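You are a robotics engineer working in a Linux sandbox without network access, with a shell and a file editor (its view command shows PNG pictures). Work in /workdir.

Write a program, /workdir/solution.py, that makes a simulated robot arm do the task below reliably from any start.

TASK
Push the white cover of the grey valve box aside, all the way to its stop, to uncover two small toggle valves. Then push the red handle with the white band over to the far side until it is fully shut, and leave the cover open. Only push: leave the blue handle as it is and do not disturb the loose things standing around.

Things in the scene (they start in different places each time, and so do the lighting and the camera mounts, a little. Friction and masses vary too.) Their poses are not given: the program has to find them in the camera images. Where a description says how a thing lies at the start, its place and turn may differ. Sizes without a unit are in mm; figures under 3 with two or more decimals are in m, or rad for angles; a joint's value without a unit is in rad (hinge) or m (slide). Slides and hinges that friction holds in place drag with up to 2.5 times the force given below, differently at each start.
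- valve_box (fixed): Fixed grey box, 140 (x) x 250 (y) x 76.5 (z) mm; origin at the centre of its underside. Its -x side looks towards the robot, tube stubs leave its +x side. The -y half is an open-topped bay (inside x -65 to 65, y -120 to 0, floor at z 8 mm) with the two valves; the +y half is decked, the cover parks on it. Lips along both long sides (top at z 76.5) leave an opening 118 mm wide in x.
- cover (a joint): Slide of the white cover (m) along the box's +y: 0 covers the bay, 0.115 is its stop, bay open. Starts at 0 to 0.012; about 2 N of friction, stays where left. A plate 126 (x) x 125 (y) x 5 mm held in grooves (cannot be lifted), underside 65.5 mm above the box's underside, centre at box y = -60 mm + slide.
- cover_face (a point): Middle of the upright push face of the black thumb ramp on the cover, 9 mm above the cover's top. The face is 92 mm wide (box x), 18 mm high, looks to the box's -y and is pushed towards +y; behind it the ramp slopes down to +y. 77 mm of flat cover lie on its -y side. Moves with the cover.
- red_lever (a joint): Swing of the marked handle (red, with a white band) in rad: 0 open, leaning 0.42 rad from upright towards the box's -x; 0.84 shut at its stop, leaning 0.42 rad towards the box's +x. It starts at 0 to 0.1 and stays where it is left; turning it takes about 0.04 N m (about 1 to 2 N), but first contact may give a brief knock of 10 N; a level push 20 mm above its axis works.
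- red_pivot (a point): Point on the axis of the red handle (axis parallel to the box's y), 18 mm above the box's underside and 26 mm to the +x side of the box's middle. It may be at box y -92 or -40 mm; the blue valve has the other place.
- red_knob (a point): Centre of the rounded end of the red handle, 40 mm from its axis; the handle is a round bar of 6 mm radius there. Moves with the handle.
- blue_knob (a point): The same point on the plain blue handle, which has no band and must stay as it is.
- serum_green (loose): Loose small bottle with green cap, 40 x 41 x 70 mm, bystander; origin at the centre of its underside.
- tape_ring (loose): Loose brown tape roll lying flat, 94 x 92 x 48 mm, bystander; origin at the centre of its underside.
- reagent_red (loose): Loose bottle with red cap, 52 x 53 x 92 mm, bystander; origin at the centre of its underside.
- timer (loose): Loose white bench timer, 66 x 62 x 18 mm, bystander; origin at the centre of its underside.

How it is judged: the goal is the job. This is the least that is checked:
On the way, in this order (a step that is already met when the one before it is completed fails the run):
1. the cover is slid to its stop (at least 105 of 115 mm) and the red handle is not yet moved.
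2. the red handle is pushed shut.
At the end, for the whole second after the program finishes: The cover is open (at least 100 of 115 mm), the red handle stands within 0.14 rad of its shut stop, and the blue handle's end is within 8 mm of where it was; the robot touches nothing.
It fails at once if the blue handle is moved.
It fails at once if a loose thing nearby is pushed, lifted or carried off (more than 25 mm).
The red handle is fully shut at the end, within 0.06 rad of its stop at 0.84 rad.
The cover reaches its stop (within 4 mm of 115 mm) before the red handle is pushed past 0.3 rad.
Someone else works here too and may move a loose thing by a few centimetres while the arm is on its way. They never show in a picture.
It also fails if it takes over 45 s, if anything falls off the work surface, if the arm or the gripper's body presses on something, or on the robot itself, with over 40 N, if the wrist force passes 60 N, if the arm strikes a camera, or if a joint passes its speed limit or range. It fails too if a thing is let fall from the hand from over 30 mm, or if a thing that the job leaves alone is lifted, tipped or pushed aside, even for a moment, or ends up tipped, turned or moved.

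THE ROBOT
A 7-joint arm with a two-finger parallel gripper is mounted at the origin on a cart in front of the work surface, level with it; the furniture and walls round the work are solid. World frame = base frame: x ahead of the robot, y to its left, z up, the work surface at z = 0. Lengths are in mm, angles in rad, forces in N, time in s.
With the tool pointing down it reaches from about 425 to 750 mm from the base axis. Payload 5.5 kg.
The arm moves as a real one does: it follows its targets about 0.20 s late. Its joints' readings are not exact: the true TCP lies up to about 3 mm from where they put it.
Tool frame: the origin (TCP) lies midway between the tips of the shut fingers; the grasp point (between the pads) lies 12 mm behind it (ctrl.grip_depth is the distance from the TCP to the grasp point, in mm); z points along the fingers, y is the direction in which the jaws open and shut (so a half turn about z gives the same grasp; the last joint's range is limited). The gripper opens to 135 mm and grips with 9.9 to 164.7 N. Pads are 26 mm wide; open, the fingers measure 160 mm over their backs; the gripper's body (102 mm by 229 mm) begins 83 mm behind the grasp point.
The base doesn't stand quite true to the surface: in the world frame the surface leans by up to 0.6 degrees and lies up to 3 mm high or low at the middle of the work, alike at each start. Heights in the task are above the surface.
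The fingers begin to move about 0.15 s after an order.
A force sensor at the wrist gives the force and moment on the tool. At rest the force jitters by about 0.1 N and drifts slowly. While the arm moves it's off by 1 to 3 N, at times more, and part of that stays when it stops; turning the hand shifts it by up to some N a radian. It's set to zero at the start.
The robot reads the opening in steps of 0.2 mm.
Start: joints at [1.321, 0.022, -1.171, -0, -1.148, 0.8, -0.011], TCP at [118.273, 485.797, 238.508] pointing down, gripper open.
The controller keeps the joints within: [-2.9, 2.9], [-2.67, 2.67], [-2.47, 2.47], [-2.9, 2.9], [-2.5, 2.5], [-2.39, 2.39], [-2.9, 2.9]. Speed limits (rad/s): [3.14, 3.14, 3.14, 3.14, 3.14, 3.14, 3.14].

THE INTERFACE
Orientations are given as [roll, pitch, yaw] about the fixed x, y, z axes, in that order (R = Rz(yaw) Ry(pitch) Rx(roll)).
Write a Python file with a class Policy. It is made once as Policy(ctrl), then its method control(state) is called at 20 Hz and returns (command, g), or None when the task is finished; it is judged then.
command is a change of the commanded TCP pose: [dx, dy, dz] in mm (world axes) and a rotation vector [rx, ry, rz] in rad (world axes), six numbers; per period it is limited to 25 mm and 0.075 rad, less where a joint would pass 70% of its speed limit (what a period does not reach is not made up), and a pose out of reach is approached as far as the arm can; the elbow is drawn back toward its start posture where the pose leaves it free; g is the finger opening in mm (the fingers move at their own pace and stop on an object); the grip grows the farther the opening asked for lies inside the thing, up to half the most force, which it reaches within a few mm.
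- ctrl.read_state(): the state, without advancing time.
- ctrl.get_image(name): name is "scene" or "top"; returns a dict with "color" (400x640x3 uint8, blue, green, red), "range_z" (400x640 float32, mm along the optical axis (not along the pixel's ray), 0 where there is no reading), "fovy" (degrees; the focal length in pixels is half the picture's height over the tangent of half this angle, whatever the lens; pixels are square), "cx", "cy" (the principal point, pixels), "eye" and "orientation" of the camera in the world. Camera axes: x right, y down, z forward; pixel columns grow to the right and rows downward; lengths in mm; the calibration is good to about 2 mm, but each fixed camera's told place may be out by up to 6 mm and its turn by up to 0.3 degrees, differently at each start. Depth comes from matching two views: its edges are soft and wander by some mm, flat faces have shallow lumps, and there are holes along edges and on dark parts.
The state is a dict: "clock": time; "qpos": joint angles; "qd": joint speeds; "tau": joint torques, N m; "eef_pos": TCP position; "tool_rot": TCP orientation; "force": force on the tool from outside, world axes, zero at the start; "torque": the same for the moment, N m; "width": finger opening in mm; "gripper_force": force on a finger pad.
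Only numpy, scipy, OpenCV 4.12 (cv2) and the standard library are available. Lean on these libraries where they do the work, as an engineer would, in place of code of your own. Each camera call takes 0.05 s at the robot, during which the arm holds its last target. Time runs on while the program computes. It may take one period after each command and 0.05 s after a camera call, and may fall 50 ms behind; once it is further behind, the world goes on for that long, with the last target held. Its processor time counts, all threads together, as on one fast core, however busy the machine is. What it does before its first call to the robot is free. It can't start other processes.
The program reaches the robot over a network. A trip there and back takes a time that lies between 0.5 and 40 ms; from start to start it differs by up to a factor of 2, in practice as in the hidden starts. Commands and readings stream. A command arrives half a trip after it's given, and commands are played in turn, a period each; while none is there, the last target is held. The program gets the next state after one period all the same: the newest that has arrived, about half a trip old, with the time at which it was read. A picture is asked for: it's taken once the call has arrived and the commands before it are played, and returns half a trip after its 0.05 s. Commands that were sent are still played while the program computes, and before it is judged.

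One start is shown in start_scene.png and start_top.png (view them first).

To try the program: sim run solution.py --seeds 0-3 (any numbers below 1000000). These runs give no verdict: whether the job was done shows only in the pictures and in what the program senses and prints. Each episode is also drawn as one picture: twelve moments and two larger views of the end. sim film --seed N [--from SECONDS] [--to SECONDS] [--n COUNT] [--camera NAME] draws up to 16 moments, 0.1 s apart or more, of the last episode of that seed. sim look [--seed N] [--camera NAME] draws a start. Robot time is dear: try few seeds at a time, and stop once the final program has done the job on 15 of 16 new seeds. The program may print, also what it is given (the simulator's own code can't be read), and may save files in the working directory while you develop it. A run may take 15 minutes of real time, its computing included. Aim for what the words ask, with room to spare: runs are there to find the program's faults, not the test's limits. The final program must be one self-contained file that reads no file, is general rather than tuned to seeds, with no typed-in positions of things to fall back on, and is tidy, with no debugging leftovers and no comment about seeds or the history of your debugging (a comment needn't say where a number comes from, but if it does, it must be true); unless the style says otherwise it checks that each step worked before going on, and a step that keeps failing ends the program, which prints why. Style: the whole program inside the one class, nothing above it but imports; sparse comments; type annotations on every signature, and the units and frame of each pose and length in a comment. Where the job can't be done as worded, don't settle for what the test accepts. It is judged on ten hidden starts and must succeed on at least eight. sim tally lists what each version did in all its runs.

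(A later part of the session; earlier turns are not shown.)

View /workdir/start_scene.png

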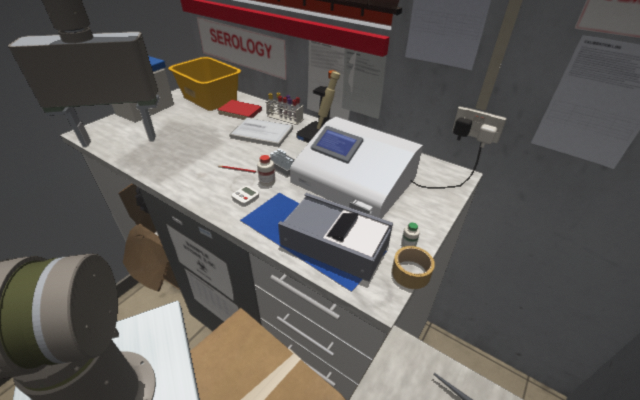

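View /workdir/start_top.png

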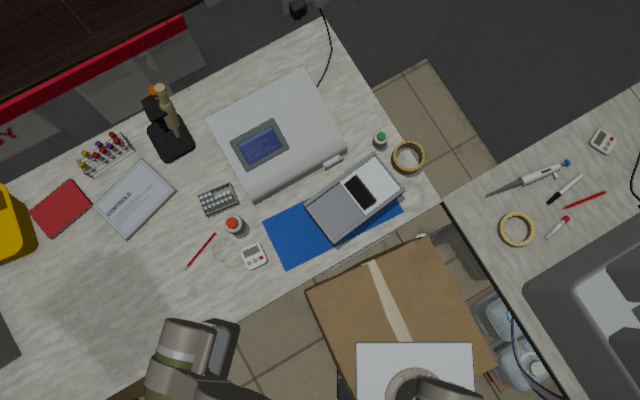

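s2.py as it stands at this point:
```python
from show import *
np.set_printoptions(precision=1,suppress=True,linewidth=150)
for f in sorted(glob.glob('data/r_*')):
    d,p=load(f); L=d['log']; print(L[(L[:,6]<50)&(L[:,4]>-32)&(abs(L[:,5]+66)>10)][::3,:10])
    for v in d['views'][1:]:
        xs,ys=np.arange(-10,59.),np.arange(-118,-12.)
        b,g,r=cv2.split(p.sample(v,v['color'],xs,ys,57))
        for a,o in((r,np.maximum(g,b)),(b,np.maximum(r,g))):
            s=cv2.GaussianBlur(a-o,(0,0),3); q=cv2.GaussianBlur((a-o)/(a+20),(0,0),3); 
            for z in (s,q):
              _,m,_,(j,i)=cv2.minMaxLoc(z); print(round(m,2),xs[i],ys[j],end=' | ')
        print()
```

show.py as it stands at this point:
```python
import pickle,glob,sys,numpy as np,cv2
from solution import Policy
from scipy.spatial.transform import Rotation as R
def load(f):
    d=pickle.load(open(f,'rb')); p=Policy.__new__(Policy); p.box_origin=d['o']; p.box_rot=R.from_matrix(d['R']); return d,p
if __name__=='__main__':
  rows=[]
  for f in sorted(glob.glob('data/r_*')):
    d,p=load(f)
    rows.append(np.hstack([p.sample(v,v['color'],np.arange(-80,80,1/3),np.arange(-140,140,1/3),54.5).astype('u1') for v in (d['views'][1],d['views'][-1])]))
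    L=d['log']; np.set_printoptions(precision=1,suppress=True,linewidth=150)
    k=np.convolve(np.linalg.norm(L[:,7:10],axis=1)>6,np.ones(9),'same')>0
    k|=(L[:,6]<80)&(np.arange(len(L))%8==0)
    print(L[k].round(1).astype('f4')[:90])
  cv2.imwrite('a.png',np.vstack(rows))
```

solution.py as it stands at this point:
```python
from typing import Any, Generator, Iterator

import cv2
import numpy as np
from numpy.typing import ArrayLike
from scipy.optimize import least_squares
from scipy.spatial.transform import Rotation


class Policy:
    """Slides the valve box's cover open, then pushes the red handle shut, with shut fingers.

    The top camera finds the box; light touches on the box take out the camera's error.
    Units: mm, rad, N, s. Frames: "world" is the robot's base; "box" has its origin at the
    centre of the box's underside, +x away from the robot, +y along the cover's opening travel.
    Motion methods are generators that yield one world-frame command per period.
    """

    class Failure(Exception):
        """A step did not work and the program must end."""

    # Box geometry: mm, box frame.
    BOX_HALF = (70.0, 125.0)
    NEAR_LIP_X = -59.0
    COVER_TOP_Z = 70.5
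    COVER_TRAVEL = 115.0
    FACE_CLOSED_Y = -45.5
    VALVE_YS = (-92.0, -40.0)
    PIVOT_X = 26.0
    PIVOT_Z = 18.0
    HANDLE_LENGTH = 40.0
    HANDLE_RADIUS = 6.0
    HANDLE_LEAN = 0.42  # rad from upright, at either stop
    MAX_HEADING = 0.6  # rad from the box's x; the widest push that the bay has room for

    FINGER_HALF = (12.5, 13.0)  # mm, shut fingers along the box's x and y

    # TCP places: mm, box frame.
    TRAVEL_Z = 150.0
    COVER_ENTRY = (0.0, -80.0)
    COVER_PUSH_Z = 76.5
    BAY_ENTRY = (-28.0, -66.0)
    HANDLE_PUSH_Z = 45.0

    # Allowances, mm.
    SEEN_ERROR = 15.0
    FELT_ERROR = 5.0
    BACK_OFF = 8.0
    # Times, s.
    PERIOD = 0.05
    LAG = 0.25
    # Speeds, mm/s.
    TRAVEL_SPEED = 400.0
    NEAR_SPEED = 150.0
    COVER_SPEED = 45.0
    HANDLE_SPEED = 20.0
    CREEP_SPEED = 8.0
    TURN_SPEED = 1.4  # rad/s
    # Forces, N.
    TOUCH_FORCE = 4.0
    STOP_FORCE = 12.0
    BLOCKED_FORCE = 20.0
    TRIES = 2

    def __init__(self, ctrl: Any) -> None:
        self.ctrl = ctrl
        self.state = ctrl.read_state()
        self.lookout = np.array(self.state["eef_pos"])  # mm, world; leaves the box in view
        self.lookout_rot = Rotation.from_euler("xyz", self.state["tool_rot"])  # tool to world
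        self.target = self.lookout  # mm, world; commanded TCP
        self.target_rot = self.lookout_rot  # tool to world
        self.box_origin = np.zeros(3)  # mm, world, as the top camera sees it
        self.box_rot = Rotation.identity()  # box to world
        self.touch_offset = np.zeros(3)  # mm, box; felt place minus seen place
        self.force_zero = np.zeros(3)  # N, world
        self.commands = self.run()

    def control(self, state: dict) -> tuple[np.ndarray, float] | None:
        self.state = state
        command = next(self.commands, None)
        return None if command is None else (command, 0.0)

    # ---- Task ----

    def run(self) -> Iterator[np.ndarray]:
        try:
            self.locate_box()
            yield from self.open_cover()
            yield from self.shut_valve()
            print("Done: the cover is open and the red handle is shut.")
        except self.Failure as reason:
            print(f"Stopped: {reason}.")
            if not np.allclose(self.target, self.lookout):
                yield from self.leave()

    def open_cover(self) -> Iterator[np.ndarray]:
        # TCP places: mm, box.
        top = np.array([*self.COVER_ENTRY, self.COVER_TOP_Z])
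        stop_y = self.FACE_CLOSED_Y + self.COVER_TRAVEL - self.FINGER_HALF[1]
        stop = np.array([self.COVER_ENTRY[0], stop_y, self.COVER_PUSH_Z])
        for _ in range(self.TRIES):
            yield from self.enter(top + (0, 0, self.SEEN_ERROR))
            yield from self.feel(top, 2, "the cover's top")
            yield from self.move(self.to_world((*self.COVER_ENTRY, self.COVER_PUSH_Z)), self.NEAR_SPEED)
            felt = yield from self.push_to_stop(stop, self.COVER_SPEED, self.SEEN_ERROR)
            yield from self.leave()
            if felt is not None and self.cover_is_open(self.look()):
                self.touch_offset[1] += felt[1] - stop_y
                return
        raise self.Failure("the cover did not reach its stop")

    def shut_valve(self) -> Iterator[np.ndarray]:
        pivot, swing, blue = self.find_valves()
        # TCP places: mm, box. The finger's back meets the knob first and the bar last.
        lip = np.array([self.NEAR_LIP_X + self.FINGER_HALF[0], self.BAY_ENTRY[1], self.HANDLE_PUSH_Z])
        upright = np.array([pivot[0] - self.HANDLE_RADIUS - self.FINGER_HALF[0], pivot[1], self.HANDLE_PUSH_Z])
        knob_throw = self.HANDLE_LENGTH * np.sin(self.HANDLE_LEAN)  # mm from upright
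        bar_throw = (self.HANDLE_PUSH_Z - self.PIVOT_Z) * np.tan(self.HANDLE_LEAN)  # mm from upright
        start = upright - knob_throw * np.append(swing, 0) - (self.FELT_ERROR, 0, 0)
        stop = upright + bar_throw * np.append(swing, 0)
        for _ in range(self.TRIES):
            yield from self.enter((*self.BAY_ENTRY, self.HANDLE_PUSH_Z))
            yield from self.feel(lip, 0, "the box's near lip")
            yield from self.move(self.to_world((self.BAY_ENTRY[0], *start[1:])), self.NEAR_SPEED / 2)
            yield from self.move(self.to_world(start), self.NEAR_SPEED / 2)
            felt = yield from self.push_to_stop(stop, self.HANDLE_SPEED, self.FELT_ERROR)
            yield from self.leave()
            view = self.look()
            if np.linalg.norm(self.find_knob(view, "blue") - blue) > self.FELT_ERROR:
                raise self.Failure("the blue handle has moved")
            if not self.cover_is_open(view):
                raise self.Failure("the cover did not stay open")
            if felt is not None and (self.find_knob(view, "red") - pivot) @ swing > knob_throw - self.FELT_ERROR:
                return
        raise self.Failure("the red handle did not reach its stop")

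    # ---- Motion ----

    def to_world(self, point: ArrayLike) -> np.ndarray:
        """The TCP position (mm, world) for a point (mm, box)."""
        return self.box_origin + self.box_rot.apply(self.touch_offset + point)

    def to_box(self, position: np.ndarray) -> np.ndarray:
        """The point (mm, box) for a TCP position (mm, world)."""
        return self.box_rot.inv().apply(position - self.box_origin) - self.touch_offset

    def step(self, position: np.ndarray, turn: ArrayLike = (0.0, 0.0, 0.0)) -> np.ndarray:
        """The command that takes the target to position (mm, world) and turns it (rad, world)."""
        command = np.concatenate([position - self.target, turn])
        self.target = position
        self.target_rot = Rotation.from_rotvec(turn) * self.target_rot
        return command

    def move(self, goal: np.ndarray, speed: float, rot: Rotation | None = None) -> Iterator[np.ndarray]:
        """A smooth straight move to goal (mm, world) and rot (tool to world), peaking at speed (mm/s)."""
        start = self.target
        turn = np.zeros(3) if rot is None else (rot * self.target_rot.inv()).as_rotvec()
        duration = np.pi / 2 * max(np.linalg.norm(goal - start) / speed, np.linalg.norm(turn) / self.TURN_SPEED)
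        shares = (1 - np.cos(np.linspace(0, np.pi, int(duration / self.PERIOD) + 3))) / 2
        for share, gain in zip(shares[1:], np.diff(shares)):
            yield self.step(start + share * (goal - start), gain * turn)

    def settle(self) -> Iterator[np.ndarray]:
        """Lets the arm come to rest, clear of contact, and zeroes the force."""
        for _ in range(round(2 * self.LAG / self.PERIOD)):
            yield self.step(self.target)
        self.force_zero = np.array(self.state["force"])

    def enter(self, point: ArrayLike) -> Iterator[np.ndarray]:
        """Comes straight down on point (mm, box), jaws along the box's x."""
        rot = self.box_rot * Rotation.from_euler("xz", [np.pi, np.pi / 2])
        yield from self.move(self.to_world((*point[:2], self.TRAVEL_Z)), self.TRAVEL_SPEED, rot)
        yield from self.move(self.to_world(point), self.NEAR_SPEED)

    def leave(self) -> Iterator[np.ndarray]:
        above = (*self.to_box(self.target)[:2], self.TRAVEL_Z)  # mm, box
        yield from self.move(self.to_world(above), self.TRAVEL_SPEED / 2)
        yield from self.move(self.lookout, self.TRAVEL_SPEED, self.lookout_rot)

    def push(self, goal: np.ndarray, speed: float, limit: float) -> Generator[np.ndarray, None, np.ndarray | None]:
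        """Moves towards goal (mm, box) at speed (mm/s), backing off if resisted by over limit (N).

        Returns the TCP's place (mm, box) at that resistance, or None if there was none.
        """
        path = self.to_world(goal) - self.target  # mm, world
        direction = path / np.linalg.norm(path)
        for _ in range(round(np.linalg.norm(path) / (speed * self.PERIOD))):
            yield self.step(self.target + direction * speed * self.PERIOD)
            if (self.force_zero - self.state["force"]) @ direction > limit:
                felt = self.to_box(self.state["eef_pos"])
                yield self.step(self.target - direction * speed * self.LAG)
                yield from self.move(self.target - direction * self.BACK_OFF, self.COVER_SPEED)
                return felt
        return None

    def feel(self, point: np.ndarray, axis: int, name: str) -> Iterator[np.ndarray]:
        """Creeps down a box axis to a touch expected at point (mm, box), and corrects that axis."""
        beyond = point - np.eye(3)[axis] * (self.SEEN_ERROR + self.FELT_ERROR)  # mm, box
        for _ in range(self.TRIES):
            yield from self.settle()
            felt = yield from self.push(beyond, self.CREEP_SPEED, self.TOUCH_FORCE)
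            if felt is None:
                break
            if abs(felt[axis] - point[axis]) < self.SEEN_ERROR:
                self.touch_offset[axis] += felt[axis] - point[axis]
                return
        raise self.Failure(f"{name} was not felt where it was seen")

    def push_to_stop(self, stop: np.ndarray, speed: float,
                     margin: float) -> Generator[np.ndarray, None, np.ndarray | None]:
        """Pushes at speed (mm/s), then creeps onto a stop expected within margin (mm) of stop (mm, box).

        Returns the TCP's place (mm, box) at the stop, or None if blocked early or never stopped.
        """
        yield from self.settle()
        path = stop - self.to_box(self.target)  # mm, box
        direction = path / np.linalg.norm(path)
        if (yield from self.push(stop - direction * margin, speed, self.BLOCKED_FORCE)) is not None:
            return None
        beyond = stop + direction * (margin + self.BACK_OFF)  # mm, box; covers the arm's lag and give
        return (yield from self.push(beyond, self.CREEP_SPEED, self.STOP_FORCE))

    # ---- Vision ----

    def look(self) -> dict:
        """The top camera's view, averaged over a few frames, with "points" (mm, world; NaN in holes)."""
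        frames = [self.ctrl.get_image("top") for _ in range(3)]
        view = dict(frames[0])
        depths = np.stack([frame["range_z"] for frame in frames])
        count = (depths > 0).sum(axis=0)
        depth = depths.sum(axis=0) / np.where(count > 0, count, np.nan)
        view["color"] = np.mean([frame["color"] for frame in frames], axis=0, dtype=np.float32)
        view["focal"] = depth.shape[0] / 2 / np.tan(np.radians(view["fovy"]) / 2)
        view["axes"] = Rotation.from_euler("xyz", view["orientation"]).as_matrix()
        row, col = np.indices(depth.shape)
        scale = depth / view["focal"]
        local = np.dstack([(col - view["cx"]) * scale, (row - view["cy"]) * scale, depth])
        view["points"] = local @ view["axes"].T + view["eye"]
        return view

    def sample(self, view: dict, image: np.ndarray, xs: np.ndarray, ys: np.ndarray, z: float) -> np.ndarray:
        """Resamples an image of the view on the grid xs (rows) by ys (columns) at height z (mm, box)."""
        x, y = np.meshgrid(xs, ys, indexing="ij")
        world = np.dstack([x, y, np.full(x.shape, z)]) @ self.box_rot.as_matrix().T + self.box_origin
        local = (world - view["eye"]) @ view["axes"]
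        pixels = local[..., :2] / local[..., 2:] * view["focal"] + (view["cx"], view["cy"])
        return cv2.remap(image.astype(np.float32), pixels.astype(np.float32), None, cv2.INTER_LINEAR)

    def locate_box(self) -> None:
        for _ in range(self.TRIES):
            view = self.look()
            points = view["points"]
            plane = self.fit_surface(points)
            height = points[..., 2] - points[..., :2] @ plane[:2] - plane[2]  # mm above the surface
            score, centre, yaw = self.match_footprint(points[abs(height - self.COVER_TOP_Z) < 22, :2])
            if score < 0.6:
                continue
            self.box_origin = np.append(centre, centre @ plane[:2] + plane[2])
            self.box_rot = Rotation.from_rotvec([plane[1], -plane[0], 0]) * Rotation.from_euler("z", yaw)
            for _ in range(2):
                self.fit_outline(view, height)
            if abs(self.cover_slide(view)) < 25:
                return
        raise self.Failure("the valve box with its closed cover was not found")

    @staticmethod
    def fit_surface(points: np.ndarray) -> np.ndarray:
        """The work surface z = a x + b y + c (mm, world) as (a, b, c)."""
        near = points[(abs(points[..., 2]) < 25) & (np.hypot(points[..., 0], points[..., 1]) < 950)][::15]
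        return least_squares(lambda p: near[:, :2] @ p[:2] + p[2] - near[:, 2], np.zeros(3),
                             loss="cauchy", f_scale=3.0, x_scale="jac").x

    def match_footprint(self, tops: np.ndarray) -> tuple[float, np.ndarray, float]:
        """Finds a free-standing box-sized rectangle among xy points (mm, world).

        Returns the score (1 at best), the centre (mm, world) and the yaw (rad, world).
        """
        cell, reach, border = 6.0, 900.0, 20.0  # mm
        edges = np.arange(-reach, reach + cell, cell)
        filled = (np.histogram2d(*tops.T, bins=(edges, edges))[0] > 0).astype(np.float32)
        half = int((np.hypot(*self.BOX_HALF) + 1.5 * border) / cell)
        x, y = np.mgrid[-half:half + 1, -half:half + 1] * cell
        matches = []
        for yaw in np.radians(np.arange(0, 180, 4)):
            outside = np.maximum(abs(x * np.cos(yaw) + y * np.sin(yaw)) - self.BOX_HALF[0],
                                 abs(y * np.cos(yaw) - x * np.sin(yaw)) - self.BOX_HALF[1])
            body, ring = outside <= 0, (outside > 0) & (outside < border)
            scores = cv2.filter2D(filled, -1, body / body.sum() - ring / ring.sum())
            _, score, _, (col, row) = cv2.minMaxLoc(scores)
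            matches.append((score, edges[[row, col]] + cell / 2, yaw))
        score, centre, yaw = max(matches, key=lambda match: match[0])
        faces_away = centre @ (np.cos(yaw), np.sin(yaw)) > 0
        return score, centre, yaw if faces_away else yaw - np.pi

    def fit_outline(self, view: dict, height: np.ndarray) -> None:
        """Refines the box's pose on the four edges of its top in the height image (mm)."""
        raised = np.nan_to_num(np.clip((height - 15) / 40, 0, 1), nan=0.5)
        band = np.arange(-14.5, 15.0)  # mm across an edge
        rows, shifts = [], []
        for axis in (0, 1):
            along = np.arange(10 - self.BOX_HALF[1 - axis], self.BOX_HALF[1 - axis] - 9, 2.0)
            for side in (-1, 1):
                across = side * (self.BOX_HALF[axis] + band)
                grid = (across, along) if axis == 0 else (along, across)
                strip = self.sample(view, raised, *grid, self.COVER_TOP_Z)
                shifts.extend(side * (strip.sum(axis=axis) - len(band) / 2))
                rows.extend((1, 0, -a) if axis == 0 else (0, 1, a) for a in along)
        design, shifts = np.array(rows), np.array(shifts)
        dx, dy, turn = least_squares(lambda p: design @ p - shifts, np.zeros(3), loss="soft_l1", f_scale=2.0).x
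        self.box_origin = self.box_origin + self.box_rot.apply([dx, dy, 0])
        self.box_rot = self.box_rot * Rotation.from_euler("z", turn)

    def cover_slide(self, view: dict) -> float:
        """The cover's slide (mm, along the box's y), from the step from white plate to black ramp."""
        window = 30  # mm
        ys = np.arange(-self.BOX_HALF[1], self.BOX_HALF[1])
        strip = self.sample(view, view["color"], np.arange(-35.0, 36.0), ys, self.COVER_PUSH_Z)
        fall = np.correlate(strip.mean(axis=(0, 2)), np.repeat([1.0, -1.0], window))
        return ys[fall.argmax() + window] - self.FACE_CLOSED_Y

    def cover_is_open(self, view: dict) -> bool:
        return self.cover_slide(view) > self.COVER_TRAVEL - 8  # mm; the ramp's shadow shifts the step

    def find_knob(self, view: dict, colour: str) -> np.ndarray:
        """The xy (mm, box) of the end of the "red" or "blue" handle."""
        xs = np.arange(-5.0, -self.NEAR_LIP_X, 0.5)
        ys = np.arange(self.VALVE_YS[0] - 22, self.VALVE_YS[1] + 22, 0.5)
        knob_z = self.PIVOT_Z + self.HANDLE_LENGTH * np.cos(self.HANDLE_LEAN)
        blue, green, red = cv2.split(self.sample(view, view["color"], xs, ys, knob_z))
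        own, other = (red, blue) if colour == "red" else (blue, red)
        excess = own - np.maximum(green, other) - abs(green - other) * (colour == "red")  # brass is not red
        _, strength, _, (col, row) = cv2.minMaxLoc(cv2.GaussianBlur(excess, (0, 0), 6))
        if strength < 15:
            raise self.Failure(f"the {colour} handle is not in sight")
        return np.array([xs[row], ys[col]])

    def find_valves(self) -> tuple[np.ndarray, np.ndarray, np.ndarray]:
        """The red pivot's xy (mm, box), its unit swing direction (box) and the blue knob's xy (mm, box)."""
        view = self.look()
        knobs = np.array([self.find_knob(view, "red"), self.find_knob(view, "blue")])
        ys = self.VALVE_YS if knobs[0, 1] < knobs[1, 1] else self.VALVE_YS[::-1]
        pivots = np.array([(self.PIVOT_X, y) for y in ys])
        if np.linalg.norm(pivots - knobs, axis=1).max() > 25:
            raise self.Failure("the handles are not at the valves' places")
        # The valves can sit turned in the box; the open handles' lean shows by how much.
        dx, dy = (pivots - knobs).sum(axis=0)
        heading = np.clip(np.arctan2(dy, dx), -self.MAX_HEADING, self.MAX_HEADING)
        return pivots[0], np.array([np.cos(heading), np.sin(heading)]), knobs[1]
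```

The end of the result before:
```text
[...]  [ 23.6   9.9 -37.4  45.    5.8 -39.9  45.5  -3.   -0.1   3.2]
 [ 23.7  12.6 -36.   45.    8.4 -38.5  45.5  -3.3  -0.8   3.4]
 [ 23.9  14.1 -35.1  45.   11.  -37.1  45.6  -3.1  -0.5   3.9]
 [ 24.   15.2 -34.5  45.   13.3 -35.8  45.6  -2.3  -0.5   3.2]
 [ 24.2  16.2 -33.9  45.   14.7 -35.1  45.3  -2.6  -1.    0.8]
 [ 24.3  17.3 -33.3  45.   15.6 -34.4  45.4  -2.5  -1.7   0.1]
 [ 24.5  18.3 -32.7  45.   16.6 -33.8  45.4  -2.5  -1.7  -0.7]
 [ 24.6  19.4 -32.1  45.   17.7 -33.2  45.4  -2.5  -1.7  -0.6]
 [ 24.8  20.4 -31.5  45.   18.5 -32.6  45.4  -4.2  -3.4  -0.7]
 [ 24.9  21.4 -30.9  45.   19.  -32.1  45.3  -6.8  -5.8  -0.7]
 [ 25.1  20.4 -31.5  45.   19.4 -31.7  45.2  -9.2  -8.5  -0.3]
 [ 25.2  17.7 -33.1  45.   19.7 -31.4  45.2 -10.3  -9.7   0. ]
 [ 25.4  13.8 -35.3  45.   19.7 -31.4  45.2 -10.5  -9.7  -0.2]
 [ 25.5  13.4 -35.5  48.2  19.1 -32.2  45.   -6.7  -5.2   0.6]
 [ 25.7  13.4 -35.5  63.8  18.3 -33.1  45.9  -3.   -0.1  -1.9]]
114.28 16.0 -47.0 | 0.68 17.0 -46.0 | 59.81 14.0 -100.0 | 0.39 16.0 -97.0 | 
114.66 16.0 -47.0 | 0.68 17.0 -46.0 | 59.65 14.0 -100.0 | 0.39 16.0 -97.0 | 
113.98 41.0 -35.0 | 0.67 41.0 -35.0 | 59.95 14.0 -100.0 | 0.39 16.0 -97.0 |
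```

```bash
cd /workdir; cat > edit2.py <<'E'
s=open('solution.py').read()
def rep(a,b):
    global s
    assert s.count(a)==1,a
    s=s.replace(a,b)
rep('''        for _ in range(self.TRIES):
            yield from self.enter(top + (0, 0, self.SEEN_ERROR))
            yield from self.feel(top, 2, "the cover's top")
            yield from self.move(self.to_world((*self.COVER_ENTRY, self.COVER_PUSH_Z)), self.NEAR_SPEED)
''','''        yield from self.enter(top + (0, 0, self.SEEN_ERROR))
        yield from self.feel(top, 2, "the cover's top")
        yield from self.move(self.to_world(start), self.COVER_SPEED)
        for attempt in range(self.TRIES):
            if attempt > 0:
                yield from self.enter(start)
''')
rep('''        stop_y = self.FACE''','''        start = np.array([*self.COVER_ENTRY, self.COVER_PUSH_Z])
        stop_y = self.FACE''')
rep('''        self.lookout_rot = Rotation.from_euler("xyz", self.state["tool_rot"])  # tool to world
''','')
rep('self.target_rot = self.lookout_rot','self.target_rot = Rotation.from_euler("xyz", self.state["tool_rot"])')
rep('''        above = (''','''        """Rises and swings to the lookout, the hand turning with the base."""
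        above = (''')
rep('''        yield from self.move(self.lookout, self.TRAVEL_SPEED, self.lookout_rot)''','''        sweep = np.arctan2(self.lookout[1], self.lookout[0]) - np.arctan2(self.target[1], self.target[0])
        yield from self.move(self.lookout, self.TRAVEL_SPEED, Rotation.from_euler("z", sweep) * self.target_rot)''')
rep('TRAVEL_SPEED = 400.0','TRAVEL_SPEED = 500.0')
rep('''self.BACK_OFF, self.COVER_SPEED)
''','''self.BACK_OFF, self.COVER_SPEED)
                yield from self.hold(self.LAG)
''')
rep('''    def settle(self)''','''    def hold(self, seconds: float) -> Iterator[np.ndarray]:
        for _ in range(round(seconds / self.PERIOD)):
            yield self.step(self.target)

    def settle(self)''')
rep('''        for _ in range(round(2 * self.LAG / self.PERIOD)):
            yield self.step(self.target)
''','''        yield from self.hold(2 * self.LAG)
''')
rep('MAX_HEADING = 0.6','MAX_HEADING = 0.55')
rep('''    MAX_HEADING''','''    KNOB_THROW = HANDLE_LENGTH * np.sin(HANDLE_LEAN)  # mm from upright, level
    MAX_HEADING''')
rep('''        knob_throw = self.HANDLE_LENGTH * np.sin(self.HANDLE_LEAN)  # mm from upright
''','''        upright[1] += self.INWARD_SHIFT * np.sign(self.BAY_ENTRY[1] - pivot[1])
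''')
rep('upright - knob_throw','upright - self.KNOB_THROW')
rep('''            if felt is not None and (self.find_knob(view, "red") - pivot) @ swing > knob_throw - self.FELT_ERROR:
''','''            throw = (self.find_knob(view, "red") - pivot) @ swing  # mm from upright, level
            if felt is not None and throw > self.KNOB_THROW - self.FELT_ERROR:
''')
rep('''    BACK_OFF = 8.0
''','''    BACK_OFF = 8.0
    INWARD_SHIFT = 3.0  # keeps the fingers off the bay's ends
''')
rep('''        dx, dy = (pivots - knobs).sum(axis=0)
        heading = np.clip(np.arctan2(dy, dx), -self.MAX_HEADING, self.MAX_HEADING)
''','''        sideways = (pivots - knobs)[:, 1].mean() / self.KNOB_THROW
        heading = np.arcsin(np.clip(sideways, -np.sin(self.MAX_HEADING), np.sin(self.MAX_HEADING)))
''')
rep("np.correlate(strip.mean(axis=(0, 2)),","np.correlate(np.log(strip.mean(axis=(0, 2)) + 10),")
rep("COVER_TRAVEL - 8 ","COVER_TRAVEL - 10 ")
open('solution.py','w').write(s)
E
python3 edit2.py; rm data/r_*; cat solution.py devtail.py > dev.py; sim run dev.py --seeds 6-9; python3 s2.py | head -40; sed -i '/print(L\[k/d' show.py; python3 show.py
```

View /workdir/a.png

```text
seed 6: ran (31.06 s, 0.29 s of it while the program computed)
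  peaks (forces smoothed over 0.04 s; joint_speed as a share of its limit): {'wrist_N': 18.28, 'joint_speed': 0.34}
  printed:
    slide 11.5 t 6.9 push [  0.  -80.   50.5] 8.0 -> [  0.1 -80.3  72.3] fmax [ 2.8  1.5 14.5]
    t 10.3 push [ 0.  41.5 76.5] 45.0 -> None fmax [2.5 3.7 2.8]
    t 13.4 push [-0.  79.5 76.5] 8.0 -> [ 0.2 59.4 77. ] fmax [ 3.2 18.   2. ]
    slide 115.5 red [ 15.5 -99.5] blue [ 16. -47.] heading 26.0
    t 22.1 push [-66.5 -66.   45. ] 8.0 -> [-44.7 -66.3  45.6] fmax [7.2 5.  3.9]
    t 25.2 push [ 13.7 -85.6  45. ] 20.0 -> None fmax [4.2 1.6 4.1]
    t 27.0 push [ 30.3 -78.7  45. ] 8.0 -> [ 19.3 -82.1  45. ] fmax [12.2  7.6  3.9]
    blue [ 16. -47.] slide 115.5 red [ 41.  -86.5] Done: the cover is open and the red handle is shut.
    data/r_297845.pkl box [486.  203.3   3.4] [-0.5  0.3 38.4] off [1.8 2.9 1.8]
seed 7: ran (31.98 s, 0.3 s of it while the program computed)
  peaks (forces smoothed over 0.04 s; joint_speed as a share of its limit): {'wrist_N': 19.02, 'joint_speed': 0.32}
  printed:
    slide 4.5 t 7.6 push [  0.  -80.   50.5] 8.0 -> [  0.2 -80.2  68.8] fmax [ 3.9  0.9 14.6]
    t 11.0 push [-0.  41.5 76.5] 45.0 -> None fmax [3.  5.2 4. ]
    t 13.7 push [ 0.  79.5 76.5] 8.0 -> [-1.3 56.  77.5] fmax [ 3.2 18.6  3.8]
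    slide 114.5 red [ 15.5 -47.5] blue [ 16.  -99.5] heading 27.0
    t 23.0 push [-66.5 -66.   45. ] 8.0 -> [-46.2 -65.6  45.6] fmax [7.  2.7 5. ]
    t 25.8 push [ 13.6 -39.4  45. ] 20.0 -> None fmax [4.6 1.7 4.1]
    t 27.9 push [ 30.1 -32.3  45. ] 8.0 -> [ 20.1 -36.1  44.9] fmax [12.2  5.8  3.5]
    blue [ 16.  -99.5] slide 114.5 red [ 41.5 -34.5] Done: the cover is open and the red handle is shut.
    data/r_314751.pkl box [555.5 193.8   7.3] [-0.5 -0.1 24.7] off [ 0.3 -0.5 -1.7]
seed 8: ran (31.22 s, 0.29 s of it while the program computed)
  peaks (forces smoothed over 0.04 s; joint_speed as a share of its limit): {'wrist_N': 17.29, 'joint_speed': 0.32}
  printed:
    slide 3.5 t 7.2 push [  0.  -80.   50.5] 8.0 -> [  0.3 -79.8  70.4] fmax [ 4.   1.4 16. ]
    t 10.6 push [ 0.  41.5 76.5] 45.0 -> None fmax [2.9 4.7 2.6]
    t 13.8 push [-0.  79.5 76.5] 8.0 -> [ 0.  59.5 76.9] fmax [ 3.5 17.2  1.4]
    slide 116.5 red [ 16.5 -98. ] blue [ 15.5 -46. ] heading 22.0
    t 22.2 push [-66.5 -66.   45. ] 8.0 -> [-41.8 -65.8  45.7] fmax [7.6 1.3 6.2]
    t 25.2 push [ 14.  -86.1  45. ] 20.0 -> None fmax [4.8 1.5 5.3]
    t 27.2 push [ 31.  -80.5  45. ] 8.0 -> [ 19.8 -83.7  45. ] fmax [12.7  5.8  2.9]
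    blue [ 15.5 -46. ] slide 116.5 red [ 42. -85.] Done: the cover is open and the red handle is shut.
    data/r_288930.pkl box [497.9 230.9   5.5] [-0.3  0.3 34.7] off [ 4.7  3.  -0.1]
seed 9: ran (32.17 s, 0.3 s of it while the program computed)
  peaks (forces smoothed over 0.04 s; joint_speed as a share of its limit): {'wrist_N': 16.32, 'joint_speed': 0.32}
  printed:
    slide 8.5 t 7.0 push [  0.  -80.   50.5] 8.0 -> [  0.3 -80.   68.2] fmax [ 1.8  2.1 12.6]
    t 10.3 push [ 0.  41.5 76.5] 45.0 -> None fmax [2.4 3.1 0.8]
    t 13.6 push [-0.  79.5 76.5] 8.0 -> [ 0.3 59.8 77.1] fmax [ 3.9 16.   1.8]
    slide 113.5 red [  15.5 -101. ] blue [ 15.5 -49. ] heading 32.0
    t 23.2 push [-66.5 -66.   45. ] 8.0 -> [-50.  -66.   45.6] fmax [9.1 4.9 2.5]
    t 26.2 push [ 13.3 -85.   45. ] 20.0 -> None fmax [4.9 1.9 5.3]
    t 28.0 push [ 29.4 -76.8  45. ] 8.0 -> [ 19.3 -81.6  45.2] fmax [12.2  7.7  4.5]
    blue [ 15.5 -49. ] slide 113.5 red [ 40.5 -88. ] Done: the cover is open and the red handle is shut.
    data/r_287664.pkl box [525.6 198.1   7.9] [-0.3  0.4 59.5] off [-3.5  3.3 -2.3]
seed 6 drawn, picture: /workdir/pics/film_16_6.png
seed 7 drawn, picture: /workdir/pics/film_16_7.png
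seed 8 drawn, picture: /workdir/pics/film_16_8.png
seed 9 drawn, picture: /workdir/pics/film_16_9.png
4 run
[[ 23.7 -29.  -94.5  45.  -31.7 -78.5  45.6  -0.    0.4  -0.1]
 [ 23.9 -28.  -97.5  45.  -29.5 -88.   45.6   0.2   0.1  -0.1]
 [ 24.  -22.9 -97.5  45.  -28.1 -94.6  45.5   0.1  -0.1  -0.3]
 [ 24.2 -13.8 -97.5  45.  -26.4 -97.3  45.5  -0.1   0.5  -0.4]
 [ 24.3 -11.4 -97.5  45.  -21.3 -99.4  45.6  -0.1  -0.1  -0. ]
 [ 24.5 -11.4 -97.5  45.  -14.7 -98.9  45.5   0.2   0.   -0.2]
 [ 24.6 -11.4 -97.5  45.  -12.2 -98.   45.5  -0.    0.1  -0.1]
 [ 24.8 -11.4 -97.5  45.  -11.4 -97.6  45.5  -0.    0.   -0. ]
 [ 24.9  -8.7 -96.2  45.  -11.1 -97.5  45.6  -0.3  -0.1  -0.1]
 [ 25.1  -6.1 -94.8  45.   -9.8 -96.9  45.5  -0.   -0.   -0.1]
 [ 25.2  -3.4 -93.4  45.   -7.6 -95.6  45.5  -0.1  -0.1  -0.1]
 [ 25.4  -0.7 -92.1  45.   -5.  -94.3  45.6  -2.8  -1.6   1.6]
 [ 25.5   2.  -90.7  45.   -2.7 -93.   45.9  -4.6  -1.1   4.6]
 [ 25.7   4.6 -89.4  45.   -0.  -91.5  45.7  -4.2  -0.4   4.4]
 [ 25.8   7.3 -88.   45.    2.9 -90.1  45.5  -3.8   0.4   3.8]
 [ 26.   10.  -86.7  45.    5.7 -88.8  45.5  -3.3   0.2   3.9]
 [ 26.1  12.7 -85.3  45.    8.4 -87.5  45.5  -3.9  -0.4   3.5]
 [ 26.3  14.3 -84.5  45.   11.  -86.1  45.6  -3.9   0.5   4.5]
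 [ 26.4  15.3 -83.9  45.   13.3 -84.9  45.5  -3.8   1.    4. ]
 [ 26.6  16.4 -83.4  45.   14.8 -84.3  45.2  -3.6  -0.1   1. ]
 [ 26.7  17.5 -82.8  45.   15.9 -83.8  45.3  -3.6  -0.2   0.1]
 [ 26.9  18.6 -82.3  45.   16.9 -83.2  45.4  -3.4  -0.8  -0.6]
 [ 27.   19.6 -81.8  45.   18.  -82.6  45.4  -3.7  -0.9  -1.4]
 [ 27.2  20.7 -81.2  45.   18.7 -82.1  45.3  -6.7  -3.4  -1.9]
 [ 27.3  21.8 -80.7  45.   19.2 -81.7  45.2  -9.8  -5.4  -1.8]
 [ 27.5  18.6 -82.3  45.   19.6 -81.4  45.2 -12.1  -7.6  -1.5]
 [ 27.6  14.2 -84.5  45.   19.6 -81.4  45.2 -12.2  -7.6  -1.6]
 [ 27.8  12.8 -85.2  45.   19.3 -81.8  45.2  -9.5  -4.6  -1.6]
 [ 27.9  12.8 -85.2  45.   18.2 -82.9  45.2  -4.    0.6  -0.9]
 [ 28.1  12.8 -85.2  49.5  16.6 -83.4  44.7  -0.2   0.2  -0.3]
 [ 28.2  12.8 -85.2  71.3  15.1 -84.5  46.4   0.   -0.1  -0.4]]
94.79 15.0 -100.0 | 0.64 15.0 -100.0 | 52.96 16.0 -48.0 | 0.38 16.0 -47.0 | 
94.56 15.0 -100.0 | 0.64 15.0 -100.0 | 53.2 15.0 -48.0 | 0.38 16.0 -47.0 | 
97.75 40.0 -87.0 | 0.66 40.0 -87.0 | 52.86 15.0 -48.0 | 0.37 16.0 -47.0 | 
[[ 22.9 -28.1 -94.7  45.  -31.3 -82.7  45.5  -0.   -0.1  -0.5]
 [ 23.  -25.8 -95.   45.  -28.9 -90.1  45.5   0.1  -0.2  -0.5]
 [ 23.1 -17.4 -95.   45.  -27.2 -93.3  45.5  -0.5  -0.1  -0.3]
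 [ 23.3 -12.7 -95.   45.  -22.3 -95.1  45.6  -0.4   0.   -0.2]
 [ 23.4 -12.7 -95.   45.  -16.3 -96.8  45.5   0.1  -0.5  -0.3]
 [ 23.6 -12.7 -95.   45.  -13.5 -95.9  45.5  -0.1   0.1  -0.3]
Exception ignored on flushing sys.stdout:
BrokenPipeError: [Errno 32] Broken pipe
```

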